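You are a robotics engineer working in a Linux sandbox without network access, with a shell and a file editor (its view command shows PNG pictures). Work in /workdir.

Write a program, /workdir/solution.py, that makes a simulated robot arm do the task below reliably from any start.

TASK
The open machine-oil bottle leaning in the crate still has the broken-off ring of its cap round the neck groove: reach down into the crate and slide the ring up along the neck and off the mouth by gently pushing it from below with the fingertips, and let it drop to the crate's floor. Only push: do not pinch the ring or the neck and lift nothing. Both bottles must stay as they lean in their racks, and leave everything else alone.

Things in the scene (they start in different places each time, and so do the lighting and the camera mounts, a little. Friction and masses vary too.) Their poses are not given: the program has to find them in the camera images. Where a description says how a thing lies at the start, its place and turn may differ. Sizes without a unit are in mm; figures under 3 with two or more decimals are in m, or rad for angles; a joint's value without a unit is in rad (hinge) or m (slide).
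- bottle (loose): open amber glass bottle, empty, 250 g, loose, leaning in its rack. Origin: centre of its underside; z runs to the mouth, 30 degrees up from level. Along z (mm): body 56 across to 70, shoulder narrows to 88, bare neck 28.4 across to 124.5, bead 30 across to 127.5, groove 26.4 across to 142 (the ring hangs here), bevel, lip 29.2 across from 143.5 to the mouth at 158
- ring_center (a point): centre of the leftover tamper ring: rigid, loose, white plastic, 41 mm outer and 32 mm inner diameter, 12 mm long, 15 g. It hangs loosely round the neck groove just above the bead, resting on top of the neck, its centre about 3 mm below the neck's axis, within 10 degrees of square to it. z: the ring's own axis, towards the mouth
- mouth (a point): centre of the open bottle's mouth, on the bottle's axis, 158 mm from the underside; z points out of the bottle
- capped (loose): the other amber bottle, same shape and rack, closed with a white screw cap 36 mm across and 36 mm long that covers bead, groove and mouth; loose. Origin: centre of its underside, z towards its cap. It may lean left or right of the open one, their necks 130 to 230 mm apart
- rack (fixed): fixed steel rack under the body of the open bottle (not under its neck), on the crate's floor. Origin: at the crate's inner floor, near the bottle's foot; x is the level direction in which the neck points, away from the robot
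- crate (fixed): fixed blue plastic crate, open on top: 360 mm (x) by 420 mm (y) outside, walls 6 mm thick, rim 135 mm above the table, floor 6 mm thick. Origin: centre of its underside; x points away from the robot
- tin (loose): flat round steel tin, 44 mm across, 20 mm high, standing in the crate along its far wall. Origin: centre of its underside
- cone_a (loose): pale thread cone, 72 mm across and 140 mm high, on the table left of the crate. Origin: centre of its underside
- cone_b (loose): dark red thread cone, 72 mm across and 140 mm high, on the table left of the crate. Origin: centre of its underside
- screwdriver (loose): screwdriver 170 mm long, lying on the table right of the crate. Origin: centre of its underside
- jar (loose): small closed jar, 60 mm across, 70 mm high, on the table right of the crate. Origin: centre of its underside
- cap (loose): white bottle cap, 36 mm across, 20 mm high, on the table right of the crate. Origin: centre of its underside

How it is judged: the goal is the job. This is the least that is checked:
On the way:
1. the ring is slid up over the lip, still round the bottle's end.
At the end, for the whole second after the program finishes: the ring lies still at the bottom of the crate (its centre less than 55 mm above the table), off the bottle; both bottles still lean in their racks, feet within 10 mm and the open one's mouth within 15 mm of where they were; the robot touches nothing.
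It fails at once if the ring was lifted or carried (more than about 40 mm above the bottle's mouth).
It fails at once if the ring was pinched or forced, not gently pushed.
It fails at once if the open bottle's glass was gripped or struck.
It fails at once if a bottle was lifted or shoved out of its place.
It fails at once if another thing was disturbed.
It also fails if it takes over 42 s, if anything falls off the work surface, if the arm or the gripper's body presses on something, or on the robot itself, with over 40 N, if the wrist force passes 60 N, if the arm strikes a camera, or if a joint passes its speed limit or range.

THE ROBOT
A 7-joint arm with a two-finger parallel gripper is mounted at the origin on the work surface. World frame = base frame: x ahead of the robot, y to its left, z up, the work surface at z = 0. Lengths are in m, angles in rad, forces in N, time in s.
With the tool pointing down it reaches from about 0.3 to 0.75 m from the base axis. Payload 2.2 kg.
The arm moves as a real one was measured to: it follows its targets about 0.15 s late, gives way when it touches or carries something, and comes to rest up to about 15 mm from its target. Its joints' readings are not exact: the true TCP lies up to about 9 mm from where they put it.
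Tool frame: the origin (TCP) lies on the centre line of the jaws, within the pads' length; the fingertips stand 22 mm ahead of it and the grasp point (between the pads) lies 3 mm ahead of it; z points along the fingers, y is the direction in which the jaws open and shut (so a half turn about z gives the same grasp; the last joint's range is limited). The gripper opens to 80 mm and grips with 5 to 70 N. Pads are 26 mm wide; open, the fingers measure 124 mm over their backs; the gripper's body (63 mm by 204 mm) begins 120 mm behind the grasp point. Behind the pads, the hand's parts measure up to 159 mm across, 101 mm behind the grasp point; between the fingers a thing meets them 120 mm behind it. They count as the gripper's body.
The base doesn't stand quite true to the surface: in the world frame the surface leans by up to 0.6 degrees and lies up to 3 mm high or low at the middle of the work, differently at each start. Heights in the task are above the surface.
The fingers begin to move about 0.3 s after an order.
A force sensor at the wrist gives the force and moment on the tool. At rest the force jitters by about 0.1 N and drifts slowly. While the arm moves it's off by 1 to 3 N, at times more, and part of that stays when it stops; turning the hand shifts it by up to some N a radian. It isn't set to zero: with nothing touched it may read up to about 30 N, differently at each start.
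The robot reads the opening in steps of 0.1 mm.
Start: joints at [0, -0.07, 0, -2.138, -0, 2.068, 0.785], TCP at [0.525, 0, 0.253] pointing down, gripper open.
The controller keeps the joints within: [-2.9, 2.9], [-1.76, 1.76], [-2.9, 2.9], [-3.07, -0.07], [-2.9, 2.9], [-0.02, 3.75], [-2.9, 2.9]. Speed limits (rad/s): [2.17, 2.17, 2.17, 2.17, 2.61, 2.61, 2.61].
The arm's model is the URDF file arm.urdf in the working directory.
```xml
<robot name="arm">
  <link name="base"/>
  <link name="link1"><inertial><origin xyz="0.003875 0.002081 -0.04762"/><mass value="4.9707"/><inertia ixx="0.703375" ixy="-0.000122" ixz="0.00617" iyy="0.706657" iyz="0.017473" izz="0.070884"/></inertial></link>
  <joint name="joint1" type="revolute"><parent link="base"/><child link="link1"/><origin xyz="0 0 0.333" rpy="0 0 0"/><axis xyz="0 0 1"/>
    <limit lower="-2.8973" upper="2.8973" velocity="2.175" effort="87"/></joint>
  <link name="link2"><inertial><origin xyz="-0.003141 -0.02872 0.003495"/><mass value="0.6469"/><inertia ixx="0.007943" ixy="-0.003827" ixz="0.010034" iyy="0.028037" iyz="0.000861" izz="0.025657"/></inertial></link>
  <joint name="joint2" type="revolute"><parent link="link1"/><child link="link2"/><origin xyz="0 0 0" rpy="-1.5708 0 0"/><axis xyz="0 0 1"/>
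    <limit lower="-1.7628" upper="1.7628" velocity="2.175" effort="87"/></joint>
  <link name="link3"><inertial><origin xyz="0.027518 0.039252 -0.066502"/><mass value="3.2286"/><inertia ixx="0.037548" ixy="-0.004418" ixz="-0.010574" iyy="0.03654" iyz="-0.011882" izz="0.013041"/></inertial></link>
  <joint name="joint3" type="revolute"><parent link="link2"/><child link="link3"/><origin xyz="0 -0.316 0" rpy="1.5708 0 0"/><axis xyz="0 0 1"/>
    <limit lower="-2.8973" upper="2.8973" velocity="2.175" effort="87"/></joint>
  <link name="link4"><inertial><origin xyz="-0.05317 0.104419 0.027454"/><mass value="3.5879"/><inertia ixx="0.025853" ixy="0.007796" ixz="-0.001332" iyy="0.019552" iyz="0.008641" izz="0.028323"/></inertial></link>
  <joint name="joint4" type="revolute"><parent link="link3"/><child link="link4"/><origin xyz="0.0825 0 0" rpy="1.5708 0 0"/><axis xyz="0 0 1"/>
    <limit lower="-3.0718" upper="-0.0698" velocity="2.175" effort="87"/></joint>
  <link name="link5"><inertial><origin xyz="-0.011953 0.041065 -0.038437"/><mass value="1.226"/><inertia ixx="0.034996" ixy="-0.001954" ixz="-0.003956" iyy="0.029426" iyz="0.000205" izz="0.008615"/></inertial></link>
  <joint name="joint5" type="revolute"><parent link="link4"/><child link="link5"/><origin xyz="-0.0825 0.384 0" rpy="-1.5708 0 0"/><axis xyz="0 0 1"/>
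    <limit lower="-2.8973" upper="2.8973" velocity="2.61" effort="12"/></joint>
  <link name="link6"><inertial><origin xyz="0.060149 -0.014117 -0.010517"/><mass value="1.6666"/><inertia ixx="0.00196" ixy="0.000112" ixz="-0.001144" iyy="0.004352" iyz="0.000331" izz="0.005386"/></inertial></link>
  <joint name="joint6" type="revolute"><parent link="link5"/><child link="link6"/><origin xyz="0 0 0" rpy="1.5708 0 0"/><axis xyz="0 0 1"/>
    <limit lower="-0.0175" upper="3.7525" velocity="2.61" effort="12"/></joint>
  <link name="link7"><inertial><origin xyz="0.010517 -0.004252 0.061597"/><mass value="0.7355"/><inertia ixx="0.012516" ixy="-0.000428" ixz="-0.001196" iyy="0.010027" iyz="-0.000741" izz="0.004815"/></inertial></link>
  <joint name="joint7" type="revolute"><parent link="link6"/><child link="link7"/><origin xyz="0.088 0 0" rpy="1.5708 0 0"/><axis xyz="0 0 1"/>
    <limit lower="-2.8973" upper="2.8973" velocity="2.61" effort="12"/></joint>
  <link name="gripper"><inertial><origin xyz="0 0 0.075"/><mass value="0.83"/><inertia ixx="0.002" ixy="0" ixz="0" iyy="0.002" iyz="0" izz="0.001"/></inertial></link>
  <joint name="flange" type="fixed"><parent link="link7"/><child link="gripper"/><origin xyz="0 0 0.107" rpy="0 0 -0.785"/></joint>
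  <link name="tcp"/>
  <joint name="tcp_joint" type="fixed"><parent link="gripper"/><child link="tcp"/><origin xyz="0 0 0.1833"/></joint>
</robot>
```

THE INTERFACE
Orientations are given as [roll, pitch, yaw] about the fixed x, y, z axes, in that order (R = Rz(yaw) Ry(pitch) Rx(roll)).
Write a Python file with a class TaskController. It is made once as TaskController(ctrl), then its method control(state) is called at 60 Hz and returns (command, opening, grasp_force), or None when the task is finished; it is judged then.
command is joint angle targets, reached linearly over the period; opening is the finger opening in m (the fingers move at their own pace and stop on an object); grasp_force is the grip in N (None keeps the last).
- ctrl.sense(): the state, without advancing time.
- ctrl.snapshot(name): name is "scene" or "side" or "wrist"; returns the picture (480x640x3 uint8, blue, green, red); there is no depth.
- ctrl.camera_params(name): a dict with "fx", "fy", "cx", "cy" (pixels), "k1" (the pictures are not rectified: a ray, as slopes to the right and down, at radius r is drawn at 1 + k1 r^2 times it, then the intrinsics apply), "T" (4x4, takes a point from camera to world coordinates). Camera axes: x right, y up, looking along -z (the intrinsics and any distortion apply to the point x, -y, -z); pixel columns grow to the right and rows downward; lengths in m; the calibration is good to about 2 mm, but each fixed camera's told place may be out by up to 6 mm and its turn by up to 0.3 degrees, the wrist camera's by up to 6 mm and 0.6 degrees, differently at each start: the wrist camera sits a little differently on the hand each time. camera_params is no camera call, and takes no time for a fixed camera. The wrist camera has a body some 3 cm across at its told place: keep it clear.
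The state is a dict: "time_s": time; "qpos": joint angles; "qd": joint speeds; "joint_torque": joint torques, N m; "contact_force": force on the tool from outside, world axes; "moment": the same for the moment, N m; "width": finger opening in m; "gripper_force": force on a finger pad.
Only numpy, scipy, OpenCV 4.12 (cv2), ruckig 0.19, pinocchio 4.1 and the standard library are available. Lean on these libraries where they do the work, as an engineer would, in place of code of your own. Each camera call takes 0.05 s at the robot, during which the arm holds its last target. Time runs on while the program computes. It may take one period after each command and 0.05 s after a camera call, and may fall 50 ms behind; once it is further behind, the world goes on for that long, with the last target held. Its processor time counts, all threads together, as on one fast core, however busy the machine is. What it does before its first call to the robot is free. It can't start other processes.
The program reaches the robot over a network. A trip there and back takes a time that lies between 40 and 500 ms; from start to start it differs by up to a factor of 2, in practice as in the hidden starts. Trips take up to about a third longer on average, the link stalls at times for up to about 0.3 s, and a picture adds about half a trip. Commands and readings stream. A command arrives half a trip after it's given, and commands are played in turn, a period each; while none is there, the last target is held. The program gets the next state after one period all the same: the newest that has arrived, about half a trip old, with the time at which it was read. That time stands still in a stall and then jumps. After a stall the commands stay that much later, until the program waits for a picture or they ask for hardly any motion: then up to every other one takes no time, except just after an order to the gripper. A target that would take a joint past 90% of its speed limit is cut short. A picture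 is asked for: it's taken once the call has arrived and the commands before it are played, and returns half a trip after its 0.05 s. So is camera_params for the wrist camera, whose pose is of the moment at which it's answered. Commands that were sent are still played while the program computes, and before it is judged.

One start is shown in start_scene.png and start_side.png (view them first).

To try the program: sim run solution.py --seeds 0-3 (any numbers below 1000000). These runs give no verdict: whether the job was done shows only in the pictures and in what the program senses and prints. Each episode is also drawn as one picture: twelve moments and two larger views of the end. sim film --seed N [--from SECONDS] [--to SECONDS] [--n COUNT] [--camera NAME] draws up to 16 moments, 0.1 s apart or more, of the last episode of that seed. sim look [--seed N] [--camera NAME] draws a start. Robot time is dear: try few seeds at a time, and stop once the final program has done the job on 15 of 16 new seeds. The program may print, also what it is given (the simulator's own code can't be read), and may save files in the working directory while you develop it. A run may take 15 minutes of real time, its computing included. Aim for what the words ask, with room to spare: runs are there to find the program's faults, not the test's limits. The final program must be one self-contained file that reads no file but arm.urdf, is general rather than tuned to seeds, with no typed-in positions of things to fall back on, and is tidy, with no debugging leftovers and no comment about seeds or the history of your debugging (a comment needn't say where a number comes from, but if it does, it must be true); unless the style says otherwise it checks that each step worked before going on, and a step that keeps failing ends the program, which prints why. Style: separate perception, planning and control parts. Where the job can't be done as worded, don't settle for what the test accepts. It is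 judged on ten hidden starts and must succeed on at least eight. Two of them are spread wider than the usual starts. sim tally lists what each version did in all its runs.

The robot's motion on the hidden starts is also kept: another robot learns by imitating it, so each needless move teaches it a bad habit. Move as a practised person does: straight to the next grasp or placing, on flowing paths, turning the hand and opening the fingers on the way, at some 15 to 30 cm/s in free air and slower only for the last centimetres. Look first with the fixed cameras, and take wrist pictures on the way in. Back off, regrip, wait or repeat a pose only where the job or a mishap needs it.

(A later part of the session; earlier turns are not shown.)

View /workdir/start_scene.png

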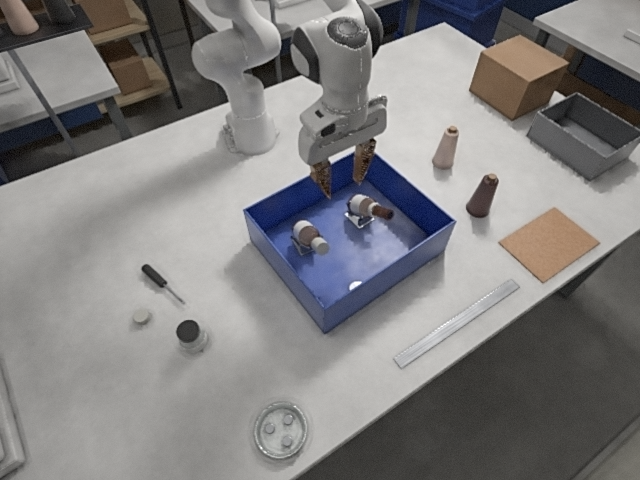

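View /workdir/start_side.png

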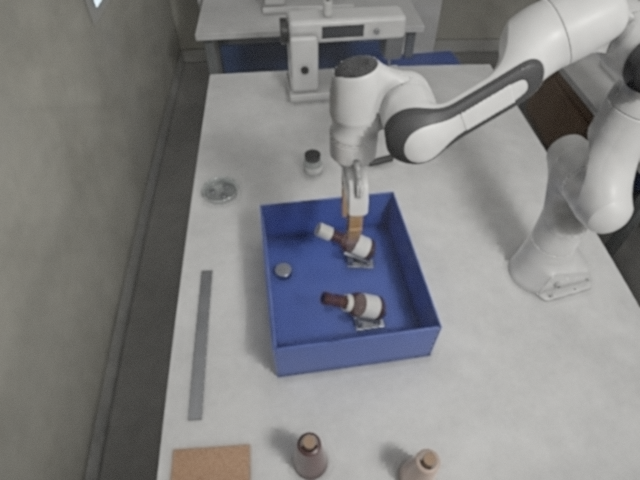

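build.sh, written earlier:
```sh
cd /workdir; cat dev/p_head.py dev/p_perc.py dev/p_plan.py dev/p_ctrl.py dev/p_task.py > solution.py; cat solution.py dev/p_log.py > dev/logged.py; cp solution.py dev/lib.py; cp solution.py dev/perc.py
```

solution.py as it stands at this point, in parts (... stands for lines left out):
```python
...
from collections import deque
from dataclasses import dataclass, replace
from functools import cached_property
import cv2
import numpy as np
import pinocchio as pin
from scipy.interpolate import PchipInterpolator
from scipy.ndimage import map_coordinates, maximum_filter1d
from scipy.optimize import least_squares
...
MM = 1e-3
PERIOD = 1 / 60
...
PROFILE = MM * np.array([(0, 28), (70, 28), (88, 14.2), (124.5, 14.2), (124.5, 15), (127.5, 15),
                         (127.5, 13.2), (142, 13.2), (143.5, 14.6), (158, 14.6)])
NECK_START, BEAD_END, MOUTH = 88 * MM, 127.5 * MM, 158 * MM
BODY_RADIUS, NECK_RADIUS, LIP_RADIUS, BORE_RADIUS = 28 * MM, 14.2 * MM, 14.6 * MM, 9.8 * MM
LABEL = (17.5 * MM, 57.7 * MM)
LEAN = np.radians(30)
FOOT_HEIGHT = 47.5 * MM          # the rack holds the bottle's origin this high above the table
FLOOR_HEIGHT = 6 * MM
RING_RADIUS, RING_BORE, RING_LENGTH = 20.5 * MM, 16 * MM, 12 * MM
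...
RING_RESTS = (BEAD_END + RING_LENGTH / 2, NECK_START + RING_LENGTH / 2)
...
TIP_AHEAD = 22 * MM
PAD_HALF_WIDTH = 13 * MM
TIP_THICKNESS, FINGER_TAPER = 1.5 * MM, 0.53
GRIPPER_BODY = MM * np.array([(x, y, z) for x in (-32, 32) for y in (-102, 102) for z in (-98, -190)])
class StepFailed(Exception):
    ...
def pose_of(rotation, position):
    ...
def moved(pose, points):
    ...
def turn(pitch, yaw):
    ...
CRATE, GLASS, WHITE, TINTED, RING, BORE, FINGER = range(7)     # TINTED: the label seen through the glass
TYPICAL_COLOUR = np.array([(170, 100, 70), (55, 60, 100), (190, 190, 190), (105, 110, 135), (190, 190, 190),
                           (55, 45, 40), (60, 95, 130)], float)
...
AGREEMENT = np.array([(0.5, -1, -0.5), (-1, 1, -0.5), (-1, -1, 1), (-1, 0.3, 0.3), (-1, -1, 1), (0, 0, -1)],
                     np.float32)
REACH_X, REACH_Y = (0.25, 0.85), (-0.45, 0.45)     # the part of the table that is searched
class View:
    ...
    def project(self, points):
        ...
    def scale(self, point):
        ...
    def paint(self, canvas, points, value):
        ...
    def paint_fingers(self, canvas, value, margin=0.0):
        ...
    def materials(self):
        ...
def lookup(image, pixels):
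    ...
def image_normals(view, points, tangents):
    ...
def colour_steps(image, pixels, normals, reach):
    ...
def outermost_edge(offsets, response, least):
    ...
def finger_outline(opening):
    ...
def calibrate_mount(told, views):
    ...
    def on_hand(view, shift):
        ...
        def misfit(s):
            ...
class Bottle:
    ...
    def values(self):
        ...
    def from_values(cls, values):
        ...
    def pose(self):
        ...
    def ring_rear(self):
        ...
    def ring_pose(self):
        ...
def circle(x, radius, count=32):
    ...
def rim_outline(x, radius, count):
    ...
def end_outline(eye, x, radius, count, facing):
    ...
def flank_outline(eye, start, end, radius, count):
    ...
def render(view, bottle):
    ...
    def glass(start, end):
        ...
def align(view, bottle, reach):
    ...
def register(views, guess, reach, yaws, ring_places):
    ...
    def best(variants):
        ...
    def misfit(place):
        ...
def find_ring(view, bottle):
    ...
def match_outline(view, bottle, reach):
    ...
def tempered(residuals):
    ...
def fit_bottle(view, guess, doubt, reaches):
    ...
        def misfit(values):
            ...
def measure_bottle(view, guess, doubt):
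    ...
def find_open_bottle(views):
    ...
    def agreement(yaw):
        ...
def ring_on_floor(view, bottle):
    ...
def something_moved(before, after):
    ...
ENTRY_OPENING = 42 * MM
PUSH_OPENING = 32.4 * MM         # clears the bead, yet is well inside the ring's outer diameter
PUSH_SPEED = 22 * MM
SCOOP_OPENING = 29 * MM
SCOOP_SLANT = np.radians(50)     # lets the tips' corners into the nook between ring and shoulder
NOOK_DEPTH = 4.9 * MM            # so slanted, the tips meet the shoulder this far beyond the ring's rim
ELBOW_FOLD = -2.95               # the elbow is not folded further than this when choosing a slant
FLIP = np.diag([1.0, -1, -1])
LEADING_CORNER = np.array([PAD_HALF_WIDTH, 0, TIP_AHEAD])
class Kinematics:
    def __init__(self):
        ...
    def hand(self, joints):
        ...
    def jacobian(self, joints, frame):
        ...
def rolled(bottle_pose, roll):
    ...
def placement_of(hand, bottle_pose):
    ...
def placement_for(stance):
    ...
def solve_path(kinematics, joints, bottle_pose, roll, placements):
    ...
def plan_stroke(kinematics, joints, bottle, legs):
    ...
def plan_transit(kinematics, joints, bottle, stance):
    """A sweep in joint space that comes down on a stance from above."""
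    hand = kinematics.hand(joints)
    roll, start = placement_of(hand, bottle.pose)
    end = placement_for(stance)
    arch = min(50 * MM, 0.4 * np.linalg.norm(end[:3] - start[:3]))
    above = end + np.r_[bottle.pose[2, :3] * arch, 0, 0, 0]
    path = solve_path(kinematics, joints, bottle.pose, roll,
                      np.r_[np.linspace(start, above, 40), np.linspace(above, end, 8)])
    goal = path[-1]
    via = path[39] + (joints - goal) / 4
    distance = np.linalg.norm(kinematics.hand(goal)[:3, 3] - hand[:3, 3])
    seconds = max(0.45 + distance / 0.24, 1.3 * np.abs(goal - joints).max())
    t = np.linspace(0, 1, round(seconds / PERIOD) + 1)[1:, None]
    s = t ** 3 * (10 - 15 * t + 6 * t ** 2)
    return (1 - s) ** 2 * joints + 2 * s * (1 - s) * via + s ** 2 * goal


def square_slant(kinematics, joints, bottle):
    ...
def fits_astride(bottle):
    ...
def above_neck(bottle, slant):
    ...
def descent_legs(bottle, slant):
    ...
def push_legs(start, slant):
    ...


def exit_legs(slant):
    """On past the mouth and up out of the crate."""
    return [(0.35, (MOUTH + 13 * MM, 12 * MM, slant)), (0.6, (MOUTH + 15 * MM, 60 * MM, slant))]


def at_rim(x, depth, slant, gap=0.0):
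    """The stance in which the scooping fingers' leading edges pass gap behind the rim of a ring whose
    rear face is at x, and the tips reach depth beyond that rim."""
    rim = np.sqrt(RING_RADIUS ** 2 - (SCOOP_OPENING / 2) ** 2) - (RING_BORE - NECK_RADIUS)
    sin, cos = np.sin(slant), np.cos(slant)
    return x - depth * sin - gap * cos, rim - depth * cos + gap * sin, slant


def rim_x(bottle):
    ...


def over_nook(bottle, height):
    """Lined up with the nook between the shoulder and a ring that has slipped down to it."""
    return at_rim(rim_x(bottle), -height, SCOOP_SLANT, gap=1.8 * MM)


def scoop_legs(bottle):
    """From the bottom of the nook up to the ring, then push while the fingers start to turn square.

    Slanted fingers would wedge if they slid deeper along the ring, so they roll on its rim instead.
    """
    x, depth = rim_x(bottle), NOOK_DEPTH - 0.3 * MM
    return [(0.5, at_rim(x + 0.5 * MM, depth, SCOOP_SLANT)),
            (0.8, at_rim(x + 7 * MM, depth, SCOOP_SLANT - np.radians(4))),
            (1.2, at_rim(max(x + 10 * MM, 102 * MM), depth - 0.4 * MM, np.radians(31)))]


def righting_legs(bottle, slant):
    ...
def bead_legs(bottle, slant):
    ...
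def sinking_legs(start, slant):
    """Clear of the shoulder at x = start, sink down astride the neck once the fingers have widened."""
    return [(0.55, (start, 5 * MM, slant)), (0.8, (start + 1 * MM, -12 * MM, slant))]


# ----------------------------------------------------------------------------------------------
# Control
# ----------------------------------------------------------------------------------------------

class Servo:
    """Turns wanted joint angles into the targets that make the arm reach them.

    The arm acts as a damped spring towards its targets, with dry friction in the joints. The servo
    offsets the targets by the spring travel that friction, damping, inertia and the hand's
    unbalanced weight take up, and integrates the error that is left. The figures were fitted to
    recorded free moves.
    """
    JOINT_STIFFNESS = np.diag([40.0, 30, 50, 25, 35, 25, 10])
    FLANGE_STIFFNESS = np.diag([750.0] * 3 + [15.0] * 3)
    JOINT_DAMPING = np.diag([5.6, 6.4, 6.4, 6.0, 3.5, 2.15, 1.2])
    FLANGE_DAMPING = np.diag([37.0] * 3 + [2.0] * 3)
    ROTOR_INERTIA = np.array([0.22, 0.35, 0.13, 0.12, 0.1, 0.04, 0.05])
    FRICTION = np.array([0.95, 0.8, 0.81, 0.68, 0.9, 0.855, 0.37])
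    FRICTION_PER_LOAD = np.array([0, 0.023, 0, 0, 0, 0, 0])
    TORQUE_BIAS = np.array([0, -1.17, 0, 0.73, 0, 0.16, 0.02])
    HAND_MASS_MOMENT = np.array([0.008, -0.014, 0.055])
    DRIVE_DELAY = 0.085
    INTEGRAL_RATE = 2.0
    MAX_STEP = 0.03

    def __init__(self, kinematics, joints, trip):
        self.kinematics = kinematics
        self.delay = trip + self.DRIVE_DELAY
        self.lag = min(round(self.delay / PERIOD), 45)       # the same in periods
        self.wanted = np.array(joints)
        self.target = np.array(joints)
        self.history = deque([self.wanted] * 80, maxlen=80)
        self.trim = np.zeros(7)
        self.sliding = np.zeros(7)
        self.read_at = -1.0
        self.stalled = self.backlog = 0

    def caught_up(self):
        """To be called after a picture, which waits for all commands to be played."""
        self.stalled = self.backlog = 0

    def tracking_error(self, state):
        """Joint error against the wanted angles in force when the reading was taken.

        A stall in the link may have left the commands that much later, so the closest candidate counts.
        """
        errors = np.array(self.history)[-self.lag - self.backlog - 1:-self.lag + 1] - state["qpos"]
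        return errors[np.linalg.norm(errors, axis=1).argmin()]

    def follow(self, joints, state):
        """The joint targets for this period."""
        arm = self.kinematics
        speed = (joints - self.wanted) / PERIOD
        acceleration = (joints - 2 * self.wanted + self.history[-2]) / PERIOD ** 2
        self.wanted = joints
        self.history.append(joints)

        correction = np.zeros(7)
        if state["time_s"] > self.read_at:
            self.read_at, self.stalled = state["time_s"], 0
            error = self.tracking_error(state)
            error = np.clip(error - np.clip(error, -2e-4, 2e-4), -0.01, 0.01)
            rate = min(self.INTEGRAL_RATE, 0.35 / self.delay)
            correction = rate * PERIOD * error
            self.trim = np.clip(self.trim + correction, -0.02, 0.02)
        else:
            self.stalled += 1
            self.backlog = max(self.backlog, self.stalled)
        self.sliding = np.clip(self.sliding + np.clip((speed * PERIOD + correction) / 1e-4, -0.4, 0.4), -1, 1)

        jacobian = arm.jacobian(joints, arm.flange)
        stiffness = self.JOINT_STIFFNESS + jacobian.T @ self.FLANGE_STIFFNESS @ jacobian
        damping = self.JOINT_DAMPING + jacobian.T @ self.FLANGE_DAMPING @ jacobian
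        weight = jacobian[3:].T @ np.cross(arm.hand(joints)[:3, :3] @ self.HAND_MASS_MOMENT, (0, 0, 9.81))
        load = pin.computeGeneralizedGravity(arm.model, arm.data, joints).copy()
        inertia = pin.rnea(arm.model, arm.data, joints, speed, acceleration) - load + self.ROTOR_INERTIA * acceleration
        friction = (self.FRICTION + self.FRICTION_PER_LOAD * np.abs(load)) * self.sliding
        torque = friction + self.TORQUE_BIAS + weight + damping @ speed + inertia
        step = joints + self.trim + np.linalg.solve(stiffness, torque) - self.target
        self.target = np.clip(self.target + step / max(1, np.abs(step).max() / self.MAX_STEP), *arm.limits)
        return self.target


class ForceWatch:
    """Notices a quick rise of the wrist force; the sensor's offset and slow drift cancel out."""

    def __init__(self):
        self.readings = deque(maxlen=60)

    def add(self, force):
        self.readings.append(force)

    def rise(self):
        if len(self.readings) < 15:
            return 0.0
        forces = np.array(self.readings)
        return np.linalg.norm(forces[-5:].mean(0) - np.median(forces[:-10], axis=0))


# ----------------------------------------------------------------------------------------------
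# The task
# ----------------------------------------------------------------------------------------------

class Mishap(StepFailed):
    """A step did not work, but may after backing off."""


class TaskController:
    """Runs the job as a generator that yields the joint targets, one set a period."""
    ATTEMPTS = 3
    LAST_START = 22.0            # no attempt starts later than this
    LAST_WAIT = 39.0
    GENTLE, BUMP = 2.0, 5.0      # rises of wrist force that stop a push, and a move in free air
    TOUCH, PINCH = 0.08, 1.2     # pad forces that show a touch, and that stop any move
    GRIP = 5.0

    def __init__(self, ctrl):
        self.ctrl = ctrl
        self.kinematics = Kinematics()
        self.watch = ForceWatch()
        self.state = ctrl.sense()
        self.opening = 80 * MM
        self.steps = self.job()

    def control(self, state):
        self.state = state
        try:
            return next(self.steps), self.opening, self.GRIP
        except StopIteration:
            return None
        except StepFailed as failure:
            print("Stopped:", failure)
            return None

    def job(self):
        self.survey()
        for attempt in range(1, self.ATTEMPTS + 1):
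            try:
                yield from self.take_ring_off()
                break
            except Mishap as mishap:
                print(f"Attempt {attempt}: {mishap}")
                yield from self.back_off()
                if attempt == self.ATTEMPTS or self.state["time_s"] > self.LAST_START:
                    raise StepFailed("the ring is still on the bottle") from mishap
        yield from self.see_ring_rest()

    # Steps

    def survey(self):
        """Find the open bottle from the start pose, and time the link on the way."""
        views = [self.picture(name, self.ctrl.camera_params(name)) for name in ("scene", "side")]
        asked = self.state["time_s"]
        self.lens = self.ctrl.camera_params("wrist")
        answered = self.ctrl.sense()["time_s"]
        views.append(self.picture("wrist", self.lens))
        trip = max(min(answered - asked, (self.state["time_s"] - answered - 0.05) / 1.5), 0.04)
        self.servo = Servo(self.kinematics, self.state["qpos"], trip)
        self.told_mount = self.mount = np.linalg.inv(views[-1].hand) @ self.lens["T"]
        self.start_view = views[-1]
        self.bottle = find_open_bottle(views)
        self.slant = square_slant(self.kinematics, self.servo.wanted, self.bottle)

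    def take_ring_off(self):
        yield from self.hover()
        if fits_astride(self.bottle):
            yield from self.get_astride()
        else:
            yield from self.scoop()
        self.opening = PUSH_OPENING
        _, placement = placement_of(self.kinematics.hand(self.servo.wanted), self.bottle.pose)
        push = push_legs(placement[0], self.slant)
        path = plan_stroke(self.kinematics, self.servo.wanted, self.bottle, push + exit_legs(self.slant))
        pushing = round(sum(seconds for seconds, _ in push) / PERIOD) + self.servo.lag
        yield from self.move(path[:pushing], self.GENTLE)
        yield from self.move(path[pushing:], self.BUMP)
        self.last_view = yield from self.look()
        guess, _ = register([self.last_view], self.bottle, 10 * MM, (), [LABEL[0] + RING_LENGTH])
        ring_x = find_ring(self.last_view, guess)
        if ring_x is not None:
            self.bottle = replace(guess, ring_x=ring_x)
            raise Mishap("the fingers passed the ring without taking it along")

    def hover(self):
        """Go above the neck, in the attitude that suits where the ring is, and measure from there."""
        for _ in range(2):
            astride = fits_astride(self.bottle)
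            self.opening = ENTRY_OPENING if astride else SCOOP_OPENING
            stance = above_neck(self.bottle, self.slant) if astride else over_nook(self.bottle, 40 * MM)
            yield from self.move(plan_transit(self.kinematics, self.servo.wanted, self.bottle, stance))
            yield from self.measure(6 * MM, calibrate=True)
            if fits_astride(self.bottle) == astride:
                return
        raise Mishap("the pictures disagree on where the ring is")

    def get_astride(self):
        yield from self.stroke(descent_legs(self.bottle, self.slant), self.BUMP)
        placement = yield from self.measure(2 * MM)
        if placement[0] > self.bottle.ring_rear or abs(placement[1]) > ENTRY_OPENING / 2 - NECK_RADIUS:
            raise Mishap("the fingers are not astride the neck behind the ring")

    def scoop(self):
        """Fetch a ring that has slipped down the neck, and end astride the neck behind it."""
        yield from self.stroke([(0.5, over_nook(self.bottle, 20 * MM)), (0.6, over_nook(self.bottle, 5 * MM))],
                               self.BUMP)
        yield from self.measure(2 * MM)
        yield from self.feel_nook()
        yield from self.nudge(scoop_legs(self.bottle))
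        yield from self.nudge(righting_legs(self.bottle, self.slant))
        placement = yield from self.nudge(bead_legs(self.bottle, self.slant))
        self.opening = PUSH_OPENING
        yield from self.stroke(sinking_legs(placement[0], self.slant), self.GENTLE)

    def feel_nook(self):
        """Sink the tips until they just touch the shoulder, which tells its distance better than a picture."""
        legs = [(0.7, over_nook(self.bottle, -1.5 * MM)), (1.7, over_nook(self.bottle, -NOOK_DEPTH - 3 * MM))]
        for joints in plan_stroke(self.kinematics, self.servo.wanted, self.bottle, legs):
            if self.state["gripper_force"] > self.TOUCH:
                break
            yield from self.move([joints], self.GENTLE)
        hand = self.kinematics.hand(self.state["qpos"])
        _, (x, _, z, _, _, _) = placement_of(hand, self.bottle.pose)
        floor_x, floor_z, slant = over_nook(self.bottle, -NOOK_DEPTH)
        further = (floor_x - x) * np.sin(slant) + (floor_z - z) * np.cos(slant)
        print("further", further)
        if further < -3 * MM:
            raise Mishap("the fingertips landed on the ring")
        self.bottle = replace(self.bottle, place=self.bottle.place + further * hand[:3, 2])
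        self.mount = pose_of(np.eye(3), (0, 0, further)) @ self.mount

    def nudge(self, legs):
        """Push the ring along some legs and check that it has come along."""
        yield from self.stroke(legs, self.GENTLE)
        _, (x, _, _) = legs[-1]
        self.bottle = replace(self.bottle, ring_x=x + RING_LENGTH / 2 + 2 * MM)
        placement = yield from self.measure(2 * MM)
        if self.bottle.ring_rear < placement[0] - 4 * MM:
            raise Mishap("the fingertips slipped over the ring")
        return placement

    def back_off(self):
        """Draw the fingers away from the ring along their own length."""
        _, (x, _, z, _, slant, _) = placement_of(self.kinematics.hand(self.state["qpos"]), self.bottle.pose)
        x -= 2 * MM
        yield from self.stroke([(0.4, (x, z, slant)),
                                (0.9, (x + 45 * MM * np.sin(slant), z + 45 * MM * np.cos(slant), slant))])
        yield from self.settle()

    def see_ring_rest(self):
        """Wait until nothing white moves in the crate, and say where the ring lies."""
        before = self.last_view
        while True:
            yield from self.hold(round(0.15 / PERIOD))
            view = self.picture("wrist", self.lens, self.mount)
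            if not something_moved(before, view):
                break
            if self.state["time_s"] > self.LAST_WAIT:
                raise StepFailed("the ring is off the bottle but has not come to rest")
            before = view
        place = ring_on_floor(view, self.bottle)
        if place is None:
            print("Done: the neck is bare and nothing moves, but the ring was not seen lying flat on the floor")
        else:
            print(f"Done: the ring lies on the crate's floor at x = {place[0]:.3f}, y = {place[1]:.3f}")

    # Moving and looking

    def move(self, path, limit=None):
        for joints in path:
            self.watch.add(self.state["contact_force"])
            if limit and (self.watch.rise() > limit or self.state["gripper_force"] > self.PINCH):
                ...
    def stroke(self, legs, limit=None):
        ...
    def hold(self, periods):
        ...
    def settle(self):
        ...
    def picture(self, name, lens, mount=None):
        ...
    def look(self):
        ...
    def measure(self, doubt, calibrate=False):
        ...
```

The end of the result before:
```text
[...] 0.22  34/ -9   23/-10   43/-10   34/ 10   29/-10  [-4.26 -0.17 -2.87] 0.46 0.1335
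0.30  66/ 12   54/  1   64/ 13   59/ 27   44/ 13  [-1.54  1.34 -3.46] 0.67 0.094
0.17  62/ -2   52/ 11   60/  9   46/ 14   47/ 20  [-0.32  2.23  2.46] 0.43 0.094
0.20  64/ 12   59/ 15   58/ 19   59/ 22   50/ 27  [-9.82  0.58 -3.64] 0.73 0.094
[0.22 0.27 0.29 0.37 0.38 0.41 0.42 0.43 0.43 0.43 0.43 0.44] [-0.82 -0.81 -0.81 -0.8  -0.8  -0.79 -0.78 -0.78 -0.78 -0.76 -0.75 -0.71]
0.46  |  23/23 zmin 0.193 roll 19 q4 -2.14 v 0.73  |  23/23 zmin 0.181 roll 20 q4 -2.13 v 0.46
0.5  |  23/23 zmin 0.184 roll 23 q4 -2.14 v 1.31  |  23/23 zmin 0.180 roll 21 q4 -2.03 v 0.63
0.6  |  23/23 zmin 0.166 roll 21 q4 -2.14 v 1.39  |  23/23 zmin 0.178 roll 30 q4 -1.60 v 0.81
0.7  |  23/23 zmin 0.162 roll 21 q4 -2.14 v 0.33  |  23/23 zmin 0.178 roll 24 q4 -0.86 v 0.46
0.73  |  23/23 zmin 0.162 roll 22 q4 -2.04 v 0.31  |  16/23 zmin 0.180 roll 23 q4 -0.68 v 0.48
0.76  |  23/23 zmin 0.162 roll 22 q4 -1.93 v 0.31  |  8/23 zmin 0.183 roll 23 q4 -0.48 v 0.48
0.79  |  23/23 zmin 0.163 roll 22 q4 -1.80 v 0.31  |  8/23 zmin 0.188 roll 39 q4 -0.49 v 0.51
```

```bash
cd /workdir; python3 - <<'E'
s=open('dev/p_task.py').read()
s=s.replace('        print("further", further)\n','')
s=s.replace('''        guess, _ = register([self.last_view], self.bottle, 10 * MM, (), [LABEL[0] + RING_LENGTH])
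        ring_x = find_ring(self.last_view, guess)
        if ring_x is not None:
            self.bottle = replace(guess, ring_x=ring_x)
''','''        ring_x = find_ring(self.last_view, self.bottle)
        if ring_x is not None:
            self.bottle = replace(self.bottle, ring_x=ring_x)
''')
s=s.replace('''        x -= 2 * MM
        yield from self.stroke([(0.4, (x, z, slant)),
                                (0.9, (x + 45 * MM * np.sin(slant), z + 45 * MM * np.cos(slant), slant))])
''','''        yield from self.stroke(withdrawal_legs(x, z, slant))
''')
a=s.index("    def see_ring_rest"); b=s.index("    # Moving and looking")
s=s[:a]+'''    def see_ring_rest(self):
        """Wait until the ring is seen to lie still, or nothing white moves in the crate any more."""
        before, pause = [self.last_view], 0.1
        while self.state["time_s"] < self.LAST_WAIT:
            yield from self.hold(round(pause / PERIOD))
            views = [self.picture("wrist", self.lens, self.mount)]
            place = ring_on_floor(views[0], self.bottle)
            if place is not None and not something_moved(before[0], views[0]):
                print(f"Done: the ring lies on the crate's floor at x = {place[0]:.3f}, y = {place[1]:.3f}")
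                return
            views.append(self.picture("side", self.ctrl.camera_params("side")))
            if len(before) == len(views) and not any(map(something_moved, before, views)):
                print("Done: the neck is bare and nothing moves; the ring is hidden or stands on its rim")
                return
            before, pause = views, 0.6
        raise StepFailed("the ring is off the bottle but has not come to rest")

'''+s[b:]
s=s.replace('''    LAST_START = 22.0            # no attempt starts later than this
    LAST_WAIT = 39.0
''','''    LAST_START, LAST_WAIT = 23.0, 40.0     # no attempt, and no wait, starts later than this
''')
s=s.replace('''        yield from self.nudge(scoop_legs(self.bottle))
        yield from self.nudge(righting_legs(self.bottle, self.slant))
        placement = yield from self.nudge(bead_legs(self.bottle, self.slant))
''','''        yield from self.nudge(scoop_legs(self.bottle), slack=1 * MM)
        yield from self.nudge(righting_legs(self.bottle, self.slant), slack=3 * MM)
        placement = yield from self.nudge(bead_legs(self.bottle, self.slant), slack=4 * MM)
''').replace("def nudge(self, legs):","def nudge(self, legs, slack):").replace("check that it has come along.","check that its rear is at most slack behind the tips.").replace("placement[0] - 4 * MM","placement[0] - slack")
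s=s.replace('''        yield from self.stroke([(0.5, over_nook(self.bottle, 20 * MM)), (0.6, over_nook(self.bottle, 5 * MM))],
                               self.BUMP)
''','''        yield from self.stroke(nook_approach_legs(self.bottle), self.BUMP)
''').replace('''        legs = [(0.7, over_nook(self.bottle, -1.5 * MM)), (1.7, over_nook(self.bottle, -NOOK_DEPTH - 3 * MM))]
        for joints in plan_stroke(self.kinematics, self.servo.wanted, self.bottle, legs):''','''        for joints in plan_stroke(self.kinematics, self.servo.wanted, self.bottle, feeling_legs(self.bottle)):''')
s=s.replace("self.bottle, stance))\n","self.bottle, stance), self.KNOCK)\n").replace("GENTLE, BUMP = 2.0, 5.0      # rises of wrist force that stop a push, and a move in free air","GENTLE, BUMP, KNOCK = 2.5, 6.0, 12.0   # rises of wrist force that stop a push, a short move, a fast one")
s=s.replace("TOUCH, PINCH = 0.08, 1.2     #","TOUCH, PINCH = 0.08, 1.2               #")
s=s.replace('''        self.opening = 80 * MM
''','''        self.opening = 80 * MM
        self.servo = self.bottle = self.slant = None
        self.lens = self.mount = self.told_mount = self.start_view = self.last_view = None
''')
open('dev/p_task.py','w').write(s)
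s=open('dev/p_plan.py').read()
s=s.replace('''def at_rim(''','''def withdrawal_legs(x, z, slant):
    """Away from a stance along the fingers' own length."""
    return [(1.0, (x + 45 * MM * np.sin(slant), z + 45 * MM * np.cos(slant), slant))]


def at_rim(''').replace('''def scoop_legs''','''def nook_approach_legs(bottle):
    return [(0.5, over_nook(bottle, 20 * MM)), (0.6, over_nook(bottle, 5 * MM))]


def feeling_legs(bottle):
    """Slowly into the nook, to a little beyond where its bottom should be."""
    return [(0.7, over_nook(bottle, -1.5 * MM)), (1.7, over_nook(bottle, -NOOK_DEPTH - 3 * MM))]


def scoop_legs''').replace("1.3 * np.abs(goal","1.4 * np.abs(goal")
open('dev/p_plan.py','w').write(s)
E
sh dev/build.sh; cat solution.py; awk 'length>120' solution.py
```

```text
"""Push the tamper ring off the neck of the open bottle that leans in the crate.

Perception   finds the open bottle with the fixed cameras, then fits the outlines of bottle,
             ring and fingers in wrist pictures, so the neck is known relative to the fingertips.
Planning     lays out the hand's paths in the bottle's frame.
Control      makes the compliant arm follow them to a fraction of a millimetre.
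TaskController runs the steps and checks each one.
"""
from collections import deque
from dataclasses import dataclass, replace
from functools import cached_property

import cv2
import numpy as np
import pinocchio as pin
from scipy.interpolate import PchipInterpolator
from scipy.ndimage import map_coordinates, maximum_filter1d
from scipy.optimize import least_squares

cv2.setNumThreads(1)

MM = 1e-3
PERIOD = 1 / 60

# Bottle frame: origin at the centre of the underside, x along the axis to the mouth,
# y level and to the left, z square to both and upwards. The profile is (x, radius).
PROFILE = MM * np.array([(0, 28), (70, 28), (88, 14.2), (124.5, 14.2), (124.5, 15), (127.5, 15),
                         (127.5, 13.2), (142, 13.2), (143.5, 14.6), (158, 14.6)])
NECK_START, BEAD_END, MOUTH = 88 * MM, 127.5 * MM, 158 * MM
BODY_RADIUS, NECK_RADIUS, LIP_RADIUS, BORE_RADIUS = 28 * MM, 14.2 * MM, 14.6 * MM, 9.8 * MM
LABEL = (17.5 * MM, 57.7 * MM)
LEAN = np.radians(30)
FOOT_HEIGHT = 47.5 * MM          # the rack holds the bottle's origin this high above the table
FLOOR_HEIGHT = 6 * MM
RING_RADIUS, RING_BORE, RING_LENGTH = 20.5 * MM, 16 * MM, 12 * MM
# The ring hangs against the bead or, if it has slipped over that, against the shoulder.
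RING_RESTS = (BEAD_END + RING_LENGTH / 2, NECK_START + RING_LENGTH / 2)

# A finger is a wedge: its flat pad faces the other finger, its back tapers to the tip.
TIP_AHEAD = 22 * MM
PAD_HALF_WIDTH = 13 * MM
TIP_THICKNESS, FINGER_TAPER = 1.5 * MM, 0.53
GRIPPER_BODY = MM * np.array([(x, y, z) for x in (-32, 32) for y in (-102, 102) for z in (-98, -190)])


class StepFailed(Exception):
    """A step did not work and cannot be repeated."""


def pose_of(rotation, position):
    pose = np.eye(4)
    pose[:3, :3], pose[:3, 3] = rotation, position
    return pose


def moved(pose, points):
    return points @ pose[:3, :3].T + pose[:3, 3]


def turn(pitch, yaw):
    """Rotation that raises the x axis by pitch and then swings it left by yaw."""
    return pin.rpy.rpyToMatrix(0.0, -pitch, yaw)


# ----------------------------------------------------------------------------------------------
# Perception
# ----------------------------------------------------------------------------------------------

CRATE, GLASS, WHITE, TINTED, RING, BORE, FINGER = range(7)     # TINTED: the label seen through the glass
TYPICAL_COLOUR = np.array([(170, 100, 70), (55, 60, 100), (190, 190, 190), (105, 110, 135), (190, 190, 190),
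                           (55, 45, 40), (60, 95, 130)], float)
# Rows: the material expected at a pixel. Columns: what it counts to see crate, glass or white there.
AGREEMENT = np.array([(0.5, -1, -0.5), (-1, 1, -0.5), (-1, -1, 1), (-1, 0.3, 0.3), (-1, -1, 1), (0, 0, -1)],
                     np.float32)
REACH_X, REACH_Y = (0.25, 0.85), (-0.45, 0.45)     # the part of the table that is searched


@dataclass
class View:
    """A picture, its camera, and the hand's pose and opening when it was taken."""
    image: np.ndarray
    lens: dict
    pose: np.ndarray
    hand: np.ndarray
    opening: float

    def project(self, points):
        local = (points - self.pose[:3, 3]) @ self.pose[:3, :3]
        slope = local[..., :2] * (1, -1) / -local[..., 2:]
        slope = slope * (1 + self.lens["k1"] * np.minimum((slope ** 2).sum(-1, keepdims=True), 2))
        return slope * (self.lens["fx"], self.lens["fy"]) + (self.lens["cx"], self.lens["cy"])

    def scale(self, point):
        """Pixels per metre at a world point."""
        return self.lens["fx"] / np.linalg.norm(point - self.pose[:3, 3])

    def paint(self, canvas, points, value):
        """Fill the convex outline of those world points that lie in front of the camera."""
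        points = points[(self.pose[:3, 3] - points) @ self.pose[:3, 2] > 20 * MM]
        if len(points):
            hull = cv2.convexHull(np.round(16 * self.project(points)).astype(np.int32))
            cv2.fillConvexPoly(canvas, hull, value, shift=4)

    def paint_fingers(self, canvas, value, margin=0.0):
        for side in (1, -1):
            corners = [(x * (PAD_HALF_WIDTH + margin), side * (self.opening / 2 + y), TIP_AHEAD - back)
                       for x in (1, -1) for back in (-margin, 0.1)
                       for y in (-margin, TIP_THICKNESS + FINGER_TAPER * back + margin)]
            self.paint(canvas, moved(self.hand, np.array(corners)), value)

    @cached_property
    def materials(self):
        """Soft per-pixel memberships of CRATE, GLASS and WHITE; zero outside the crate and on the hand."""
        blue, green, red = cv2.split(self.image.astype(np.float32))
        blueness = (blue - red) / (blue + red + 20)
        redness = (red - green) / (red + green + 20)
        crate = np.clip((blueness - 0.08) / 0.1, 0, 1)
        glass = np.clip((redness - 0.03) / 0.05, 0, 1) * (1 - crate)
        white = np.clip((green - 70) / 30, 0, 1) * (1 - crate) * (1 - glass)
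        table, usable = np.zeros((2, *crate.shape), np.uint8)
        self.paint(table, np.mgrid[slice(*REACH_X, 13j), slice(*REACH_Y, 19j), 0:1].reshape(3, -1).T, 1)
        blobs, _ = cv2.findContours(table * (blueness > 0.15), cv2.RETR_EXTERNAL, cv2.CHAIN_APPROX_SIMPLE)
        if blobs:
            cv2.fillConvexPoly(usable, cv2.convexHull(max(blobs, key=cv2.contourArea)), 1)
        self.paint_fingers(usable, 0, margin=2 * MM)
        if np.linalg.norm(self.pose[:3, 3] - self.hand[:3, 3]) > 0.3:
            self.paint(usable, moved(self.hand, GRIPPER_BODY), 0)
        return np.dstack([crate, glass, white]) * usable[..., None]


def lookup(image, pixels):
    """Nearest pixel values; zero outside the picture."""
    col, row = np.moveaxis(np.rint(pixels).astype(int), -1, 0)
    inside = (col >= 0) & (col < image.shape[1]) & (row >= 0) & (row < image.shape[0])
    values = image[row * inside, col * inside]
    values[~inside] = 0
    return values


def image_normals(view, points, tangents):
    """Pixels of outline points and unit normals to the outline there."""
    pixels = view.project(points)
    along = view.project(points + 0.1 * MM * tangents) - pixels
    normals = along[:, ::-1] * (1, -1)
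    return pixels, normals / np.linalg.norm(normals, axis=1, keepdims=True)


def colour_steps(image, pixels, normals, reach):
    """Offsets along each normal, and the change of colour per pixel at each of them."""
    offsets = np.arange(-reach - 1, reach + 1.25, 0.5)
    spots = (pixels[:, None, None] + offsets[:, None, None] * normals[:, None, None]
             + np.array([-1, 0, 1])[:, None] * (normals[:, ::-1] * (1, -1))[:, None, None])
    where = [spots[..., 1], spots[..., 0]]
    profile = np.stack([map_coordinates(image[..., c], where, np.float32, order=1, mode="nearest").mean(-1)
                        for c in range(3)], -1)
    return offsets[2:-2], (profile[:, 4:] - profile[:, :-4]) / 2


def outermost_edge(offsets, response, least):
    """Sub-pixel offset of the last marked peak in each row, and whether it is a clear one."""
    rows = np.arange(len(response))
    marked = (response == maximum_filter1d(response, 3, axis=1)) & (response > 0.5 * response.max(1, keepdims=True))
    peak = len(offsets) - 1 - marked[:, ::-1].argmax(1)
    inner = np.clip(peak, 1, len(offsets) - 2)
    before, top, after = (response[rows, inner + k] for k in (-1, 0, 1))
    shift = 0.5 * (after - before) / np.maximum(2 * top - before - after, 1e-6)
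    return offsets[inner] + 0.5 * np.clip(shift, -1, 1), (peak == inner) & (top > least)


def finger_outline(opening):
    """Points and tangents, in the tool frame, of the fingertips' edges that a wrist picture shows.

    The tangents run so that the image normals point out of the finger.
    """
    back = np.linspace(3, 30, 16) * MM
    across = np.linspace(-0.75, 0.75, 14) * PAD_HALF_WIDTH
    rear = np.linspace(6, 36, 8) * MM
    points, tangents = [], []
    for side in (1, -1):
        pad = side * opening / 2
        points += [(PAD_HALF_WIDTH, pad + side * (TIP_THICKNESS + FINGER_TAPER * b), TIP_AHEAD - b) for b in back]
        points += [(x, pad, TIP_AHEAD) for x in across]
        points += [(-PAD_HALF_WIDTH, pad, TIP_AHEAD - b) for b in rear]
        tangents += ([(0, FINGER_TAPER, -side)] * len(back) + [(side, 0, 0)] * len(across)
                     + [(0, 0, side)] * len(rear))
    return np.array(points), np.array(tangents, float)


def calibrate_mount(told, views):
    """Pose of the wrist camera on the hand, shifted so that the fingertips appear where they are."""
    outlines = [finger_outline(view.opening) for view in views]

    def on_hand(view, shift):
        return replace(view, pose=pose_of(told[:3, :3], told[:3, 3] + shift))

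    shifts = np.mgrid[-8:9, -8:9, -8:9].reshape(3, -1).T * MM
    score = 0
    for view, (points, tangents) in zip(views, outlines):
        pixels, normals = image_normals(on_hand(view, 0), points, tangents)
        offsets, steps = colour_steps(view.image, pixels, normals, 28)
        bluer = np.sqrt(np.maximum(steps @ (0.9, 0.1, -0.3), 0))     # crate and table are both bluer than a finger
        slopes = np.array([((on_hand(view, axis * MM).project(points) - pixels) * normals).sum(1) / MM
                           for axis in np.eye(3)])
        columns = np.clip(np.rint(2 * (shifts @ slopes - offsets[0])).astype(int), 0, len(offsets) - 1)
        score = score + bluer[np.arange(len(points)), columns].sum(1)
    shift = shifts[score.argmax()]

    for reach in (4, 3):
        matches = []
        for view, (points, tangents) in zip(views, outlines):
            pixels, normals = image_normals(on_hand(view, shift), points, tangents)
            offsets, steps = colour_steps(view.image, pixels, normals, reach)
            offset, clear = outermost_edge(offsets, np.linalg.norm(steps, axis=-1), least=5)
            matches.append((view, points[clear], normals[clear], (pixels + offset[:, None] * normals)[clear]))

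        def misfit(s):
            return np.concatenate([((on_hand(view, s).project(points) - target) * normals).sum(1)
                                   for view, points, normals, target in matches])

        shift = least_squares(lambda s: np.r_[misfit(s) / 0.4, s / (4 * MM)], shift, x_scale=MM, loss="cauchy").x
    if (np.abs(misfit(shift)) < 1).sum() < 0.4 * sum(len(points) for points, _ in outlines):
        raise StepFailed("the fingertips were not found in the wrist picture")
    return pose_of(told[:3, :3], told[:3, 3] + shift)


@dataclass
class Bottle:
    """The open bottle with its ring."""
    place: np.ndarray        # the point of the axis at the bead, in the world
    yaw: float
    pitch: float = LEAN
    ring_x: float = BEAD_END + RING_LENGTH / 2     # the ring's centre and turn, in the bottle frame
    ring_y: float = 0.0
    ring_pitch: float = np.radians(-4)
    ring_yaw: float = 0.0

    @property
    def values(self):
        return np.r_[self.place, self.yaw, self.pitch, self.ring_x, self.ring_y, self.ring_pitch, self.ring_yaw]

    @classmethod
    def from_values(cls, values):
        return cls(values[:3], *values[3:])

    @property
    def pose(self):
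        rotation = turn(self.pitch, self.yaw)
        return pose_of(rotation, self.place - BEAD_END * rotation[:, 0])

    @property
    def ring_rear(self):
        return self.ring_x - RING_LENGTH / 2

    @property
    def ring_pose(self):
        sag = RING_BORE - np.interp(self.ring_x, *PROFILE.T)
        return self.pose @ pose_of(turn(self.ring_pitch, self.ring_yaw), (self.ring_x, self.ring_y, -max(sag, 0)))


def circle(x, radius, count=32):
    angle = np.linspace(0, 2 * np.pi, count, endpoint=False)
    return np.c_[np.full(count, x), radius * np.cos(angle), radius * np.sin(angle)]


def rim_outline(x, radius, count):
    points = circle(x, radius, count)
    return points, np.cross((1, 0, 0), points) / radius


def end_outline(eye, x, radius, count, facing):
    """The half of a cylinder's rim whose wall is turned towards the eye (facing), or the other half."""
    points, tangents = rim_outline(x, radius, count)
    keep = (((eye - points) * points)[:, 1:].sum(1) > 0) == facing
    return points[keep], tangents[keep]


def flank_outline(eye, start, end, radius, count):
    """The two lines along which a cylinder about the x axis is grazed by rays from the eye."""
    half = np.arccos(min(radius / np.hypot(eye[1], eye[2]), 1))
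    angle = np.repeat(np.arctan2(eye[2], eye[1]) + np.array([half, -half]), count)
    points = np.c_[np.tile(np.linspace(start, end, count), 2), radius * np.cos(angle), radius * np.sin(angle)]
    return points, np.tile((1.0, 0, 0), (2 * count, 1))


def render(view, bottle):
    """Which material each pixel should show.

    The parts are painted from foot to mouth, as the cameras see the bottle from its mouth's side.
    """
    canvas = np.full(view.image.shape[:2], CRATE, np.uint8)
    pose, ring_front = bottle.pose, bottle.ring_rear + RING_LENGTH

    def glass(start, end):
        for (x0, r0), (x1, r1) in zip(PROFILE, PROFILE[1:]):
            a, b = max(x0, start), min(x1, end)
            if a < b:
                ra, rb = np.interp((a, b), (x0, x1), (r0, r1))
                view.paint(canvas, moved(pose, np.r_[circle(a, ra), circle(b, rb)]), GLASS)

    glass(0, LABEL[0])
    view.paint(canvas, moved(pose, np.concatenate([circle(x, BODY_RADIUS) for x in LABEL])), WHITE)
    glass(LABEL[1], NECK_START)
    view.paint(canvas, moved(pose, circle(LABEL[1], BODY_RADIUS)), TINTED)
    glass(NECK_START, ring_front)
    ring = np.concatenate([circle(x * RING_LENGTH / 2, RING_RADIUS) for x in (-1, 1)])
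    view.paint(canvas, moved(bottle.ring_pose, ring), RING)
    glass(ring_front, MOUTH)
    view.paint(canvas, moved(pose, circle(MOUTH, BORE_RADIUS)), BORE)
    return canvas


def align(view, bottle, reach):
    """Slide the bottle's rendering over the picture. Returns the best shift in pixels and its score (to 1)."""
    canvas = render(view, bottle)
    surround = cv2.dilate((canvas != CRATE).astype(np.uint8), np.ones((7, 7)))
    x, y, w, h = cv2.boundingRect(surround)
    if not w:
        return np.zeros(2), 0.0
    template = AGREEMENT[canvas[y:y + h, x:x + w]] * surround[y:y + h, x:x + w, None]
    padded = cv2.copyMakeBorder(view.materials, *[reach] * 4, cv2.BORDER_CONSTANT)
    scores = cv2.matchTemplate(padded[y:y + h + 2 * reach, x:x + w + 2 * reach], template, cv2.TM_CCORR)
    _, score, _, place = cv2.minMaxLoc(scores)
    return np.subtract(place, reach), score / template.max(-1).sum()


def register(views, guess, reach, yaws, ring_places):
    """Move a rough guess to where its rendering suits the pictures best, trying turns and ring places."""
< truncated lines 328-691 >
...lass Servo:
    """Turns wanted joint angles into the targets that make the arm reach them.

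    The arm acts as a damped spring towards its targets, with dry friction in the joints. The servo
    offsets the targets by the spring travel that friction, damping, inertia and the hand's
    unbalanced weight take up, and integrates the error that is left. The figures were fitted to
    recorded free moves.
    """
    JOINT_STIFFNESS = np.diag([40.0, 30, 50, 25, 35, 25, 10])
    FLANGE_STIFFNESS = np.diag([750.0] * 3 + [15.0] * 3)
    JOINT_DAMPING = np.diag([5.6, 6.4, 6.4, 6.0, 3.5, 2.15, 1.2])
    FLANGE_DAMPING = np.diag([37.0] * 3 + [2.0] * 3)
    ROTOR_INERTIA = np.array([0.22, 0.35, 0.13, 0.12, 0.1, 0.04, 0.05])
    FRICTION = np.array([0.95, 0.8, 0.81, 0.68, 0.9, 0.855, 0.37])
    FRICTION_PER_LOAD = np.array([0, 0.023, 0, 0, 0, 0, 0])
    TORQUE_BIAS = np.array([0, -1.17, 0, 0.73, 0, 0.16, 0.02])
    HAND_MASS_MOMENT = np.array([0.008, -0.014, 0.055])
    DRIVE_DELAY = 0.085
    INTEGRAL_RATE = 2.0
    MAX_STEP = 0.03

    def __init__(self, kinematics, joints, trip):
        self.kinematics = kinematics
        self.delay = trip + self.DRIVE_DELAY
        self.lag = min(round(self.delay / PERIOD), 45)       # the same in periods
        self.wanted = np.array(joints)
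        self.target = np.array(joints)
        self.history = deque([self.wanted] * 80, maxlen=80)
        self.trim = np.zeros(7)
        self.sliding = np.zeros(7)
        self.read_at = -1.0
        self.stalled = self.backlog = 0

    def caught_up(self):
        """To be called after a picture, which waits for all commands to be played."""
        self.stalled = self.backlog = 0

    def tracking_error(self, state):
        """Joint error against the wanted angles in force when the reading was taken.

        A stall in the link may have left the commands that much later, so the closest candidate counts.
        """
        errors = np.array(self.history)[-self.lag - self.backlog - 1:-self.lag + 1] - state["qpos"]
        return errors[np.linalg.norm(errors, axis=1).argmin()]

    def follow(self, joints, state):
        """The joint targets for this period."""
        arm = self.kinematics
        speed = (joints - self.wanted) / PERIOD
        acceleration = (joints - 2 * self.wanted + self.history[-2]) / PERIOD ** 2
        self.wanted = joints
        self.history.append(joints)

        correction = np.zeros(7)
        if state["time_s"] > self.read_at:
            self.read_at, self.stalled = state["time_s"], 0
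            error = self.tracking_error(state)
            error = np.clip(error - np.clip(error, -2e-4, 2e-4), -0.01, 0.01)
            rate = min(self.INTEGRAL_RATE, 0.35 / self.delay)
            correction = rate * PERIOD * error
            self.trim = np.clip(self.trim + correction, -0.02, 0.02)
        else:
            self.stalled += 1
            self.backlog = max(self.backlog, self.stalled)
        self.sliding = np.clip(self.sliding + np.clip((speed * PERIOD + correction) / 1e-4, -0.4, 0.4), -1, 1)

        jacobian = arm.jacobian(joints, arm.flange)
        stiffness = self.JOINT_STIFFNESS + jacobian.T @ self.FLANGE_STIFFNESS @ jacobian
        damping = self.JOINT_DAMPING + jacobian.T @ self.FLANGE_DAMPING @ jacobian
        weight = jacobian[3:].T @ np.cross(arm.hand(joints)[:3, :3] @ self.HAND_MASS_MOMENT, (0, 0, 9.81))
        load = pin.computeGeneralizedGravity(arm.model, arm.data, joints).copy()
        inertia = pin.rnea(arm.model, arm.data, joints, speed, acceleration) - load + self.ROTOR_INERTIA * acceleration
        friction = (self.FRICTION + self.FRICTION_PER_LOAD * np.abs(load)) * self.sliding
        torque = friction + self.TORQUE_BIAS + weight + damping @ speed + inertia
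        step = joints + self.trim + np.linalg.solve(stiffness, torque) - self.target
        self.target = np.clip(self.target + step / max(1, np.abs(step).max() / self.MAX_STEP), *arm.limits)
        return self.target


class ForceWatch:
    """Notices a quick rise of the wrist force; the sensor's offset and slow drift cancel out."""

    def __init__(self):
        self.readings = deque(maxlen=60)

    def add(self, force):
        self.readings.append(force)

    def rise(self):
        if len(self.readings) < 15:
            return 0.0
        forces = np.array(self.readings)
        return np.linalg.norm(forces[-5:].mean(0) - np.median(forces[:-10], axis=0))


# ----------------------------------------------------------------------------------------------
# The task
# ----------------------------------------------------------------------------------------------

class Mishap(StepFailed):
    """A step did not work, but may after backing off."""


class TaskController:
    """Runs the job as a generator that yields the joint targets, one set a period."""
    ATTEMPTS = 3
    LAST_START, LAST_WAIT = 23.0, 40.0     # no attempt, and no wait, starts later than this
    GENTLE, BUMP, KNOCK = 2.5, 6.0, 12.0   # rises of wrist force that stop a push, a short move, a fast one
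    TOUCH, PINCH = 0.08, 1.2               # pad forces that show a touch, and that stop any move
    GRIP = 5.0

    def __init__(self, ctrl):
        self.ctrl = ctrl
        self.kinematics = Kinematics()
        self.watch = ForceWatch()
        self.state = ctrl.sense()
        self.opening = 80 * MM
        self.servo = self.bottle = self.slant = None
        self.lens = self.mount = self.told_mount = self.start_view = self.last_view = None
        self.steps = self.job()

    def control(self, state):
        self.state = state
        try:
            return next(self.steps), self.opening, self.GRIP
        except StopIteration:
            return None
        except StepFailed as failure:
            print("Stopped:", failure)
            return None

    def job(self):
        self.survey()
        for attempt in range(1, self.ATTEMPTS + 1):
            try:
                yield from self.take_ring_off()
                break
            except Mishap as mishap:
                print(f"Attempt {attempt}: {mishap}")
                yield from self.back_off()
                if attempt == self.ATTEMPTS or self.state["time_s"] > self.LAST_START:
                    raise StepFailed("the ring is still on the bottle") from mishap
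        yield from self.see_ring_rest()

    # Steps

    def survey(self):
        """Find the open bottle from the start pose, and time the link on the way."""
        views = [self.picture(name, self.ctrl.camera_params(name)) for name in ("scene", "side")]
        asked = self.state["time_s"]
        self.lens = self.ctrl.camera_params("wrist")
        answered = self.ctrl.sense()["time_s"]
        views.append(self.picture("wrist", self.lens))
        trip = max(min(answered - asked, (self.state["time_s"] - answered - 0.05) / 1.5), 0.04)
        self.servo = Servo(self.kinematics, self.state["qpos"], trip)
        self.told_mount = self.mount = np.linalg.inv(views[-1].hand) @ self.lens["T"]
        self.start_view = views[-1]
        self.bottle = find_open_bottle(views)
        self.slant = square_slant(self.kinematics, self.servo.wanted, self.bottle)

    def take_ring_off(self):
        yield from self.hover()
        if fits_astride(self.bottle):
            yield from self.get_astride()
        else:
            yield from self.scoop()
        self.opening = PUSH_OPENING
        _, placement = placement_of(self.kinematics.hand(self.servo.wanted), self.bottle.pose)
        push = push_legs(placement[0], self.slant)
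        path = plan_stroke(self.kinematics, self.servo.wanted, self.bottle, push + exit_legs(self.slant))
        pushing = round(sum(seconds for seconds, _ in push) / PERIOD) + self.servo.lag
        yield from self.move(path[:pushing], self.GENTLE)
        yield from self.move(path[pushing:], self.BUMP)
        self.last_view = yield from self.look()
        ring_x = find_ring(self.last_view, self.bottle)
        if ring_x is not None:
            self.bottle = replace(self.bottle, ring_x=ring_x)
            raise Mishap("the fingers passed the ring without taking it along")

    def hover(self):
        """Go above the neck, in the attitude that suits where the ring is, and measure from there."""
        for _ in range(2):
            astride = fits_astride(self.bottle)
            self.opening = ENTRY_OPENING if astride else SCOOP_OPENING
            stance = above_neck(self.bottle, self.slant) if astride else over_nook(self.bottle, 40 * MM)
            yield from self.move(plan_transit(self.kinematics, self.servo.wanted, self.bottle, stance), self.KNOCK)
            yield from self.measure(6 * MM, calibrate=True)
            if fits_astride(self.bottle) == astride:
                return
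        raise Mishap("the pictures disagree on where the ring is")

    def get_astride(self):
        yield from self.stroke(descent_legs(self.bottle, self.slant), self.BUMP)
        placement = yield from self.measure(2 * MM)
        if placement[0] > self.bottle.ring_rear or abs(placement[1]) > ENTRY_OPENING / 2 - NECK_RADIUS:
            raise Mishap("the fingers are not astride the neck behind the ring")

    def scoop(self):
        """Fetch a ring that has slipped down the neck, and end astride the neck behind it."""
        yield from self.stroke(nook_approach_legs(self.bottle), self.BUMP)
        yield from self.measure(2 * MM)
        yield from self.feel_nook()
        yield from self.nudge(scoop_legs(self.bottle), slack=1 * MM)
        yield from self.nudge(righting_legs(self.bottle, self.slant), slack=3 * MM)
        placement = yield from self.nudge(bead_legs(self.bottle, self.slant), slack=4 * MM)
        self.opening = PUSH_OPENING
        yield from self.stroke(sinking_legs(placement[0], self.slant), self.GENTLE)

    def feel_nook(self):
        """Sink the tips until they just touch the shoulder, which tells its distance better than a picture."""
        for joints in plan_stroke(self.kinematics, self.servo.wanted, self.bottle, feeling_legs(self.bottle)):
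            if self.state["gripper_force"] > self.TOUCH:
                break
            yield from self.move([joints], self.GENTLE)
        hand = self.kinematics.hand(self.state["qpos"])
        _, (x, _, z, _, _, _) = placement_of(hand, self.bottle.pose)
        floor_x, floor_z, slant = over_nook(self.bottle, -NOOK_DEPTH)
        further = (floor_x - x) * np.sin(slant) + (floor_z - z) * np.cos(slant)
        if further < -3 * MM:
            raise Mishap("the fingertips landed on the ring")
        self.bottle = replace(self.bottle, place=self.bottle.place + further * hand[:3, 2])
        self.mount = pose_of(np.eye(3), (0, 0, further)) @ self.mount

    def nudge(self, legs, slack):
        """Push the ring along some legs and check that its rear is at most slack behind the tips."""
        yield from self.stroke(legs, self.GENTLE)
        _, (x, _, _) = legs[-1]
        self.bottle = replace(self.bottle, ring_x=x + RING_LENGTH / 2 + 2 * MM)
        placement = yield from self.measure(2 * MM)
        if self.bottle.ring_rear < placement[0] - slack:
            raise Mishap("the fingertips slipped over the ring")
        return placement

    def back_off(self):
        """Draw the fingers away from the ring along their own length."""
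        _, (x, _, z, _, slant, _) = placement_of(self.kinematics.hand(self.state["qpos"]), self.bottle.pose)
        yield from self.stroke(withdrawal_legs(x, z, slant))
        yield from self.settle()

    def see_ring_rest(self):
        """Wait until the ring is seen to lie still, or nothing white moves in the crate any more."""
        before, pause = [self.last_view], 0.1
        while self.state["time_s"] < self.LAST_WAIT:
            yield from self.hold(round(pause / PERIOD))
            views = [self.picture("wrist", self.lens, self.mount)]
            place = ring_on_floor(views[0], self.bottle)
            if place is not None and not something_moved(before[0], views[0]):
                print(f"Done: the ring lies on the crate's floor at x = {place[0]:.3f}, y = {place[1]:.3f}")
                return
            views.append(self.picture("side", self.ctrl.camera_params("side")))
            if len(before) == len(views) and not any(map(something_moved, before, views)):
                print("Done: the neck is bare and nothing moves; the ring is hidden or stands on its rim")
                return
            before, pause = views, 0.6
        raise StepFailed("the ring is off the bottle but has not come to rest")

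    # Moving and looking

    def move(self, path, limit=None):
        for joints in path:
            self.watch.add(self.state["contact_force"])
            if limit and (self.watch.rise() > limit or self.state["gripper_force"] > self.PINCH):
                raise Mishap("the fingers met too much resistance")
            yield self.servo.follow(joints, self.state)

    def stroke(self, legs, limit=None):
        yield from self.move(plan_stroke(self.kinematics, self.servo.wanted, self.bottle, legs), limit)

    def hold(self, periods):
        yield from self.move([self.servo.wanted] * periods)

    def settle(self):
        """Hold until the readings show the hand at rest on its goal, or for a second at most."""
        goal = self.kinematics.hand(self.servo.wanted)[:3, 3]
        yield from self.hold(self.servo.lag - 3)
        for _ in range(60):
            joints = self.state["qpos"]
            speed = np.linalg.norm(self.kinematics.jacobian(joints, self.kinematics.tcp)[:3] @ self.state["qd"])
            if speed < 5 * MM and np.linalg.norm(self.kinematics.hand(joints)[:3, 3] - goal) < 3 * MM:
                return
            yield from self.hold(1)

    def picture(self, name, lens, mount=None):
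        image = self.ctrl.snapshot(name)
        self.state = self.ctrl.sense()
        hand = self.kinematics.hand(self.state["qpos"])
        return View(image, lens, lens["T"] if mount is None else hand @ mount, hand, self.state["width"])

    def look(self):
        yield from self.settle()
        view = self.picture("wrist", self.lens, self.mount)
        self.servo.caught_up()
        return view

    def measure(self, doubt, calibrate=False):
        """Update the bottle from a wrist picture; returns the hand's placement against it."""
        for tries_left in (1, 0):
            view = yield from self.look()
            try:
                if calibrate:
                    self.mount = calibrate_mount(self.told_mount, [self.start_view, view])
                    view = replace(view, pose=view.hand @ self.mount)
                self.bottle = measure_bottle(view, self.bottle, doubt)
                return placement_of(view.hand, self.bottle.pose)[1]
            except StepFailed as failure:
                if not tries_left:
                    raise Mishap(str(failure)) from failure
```

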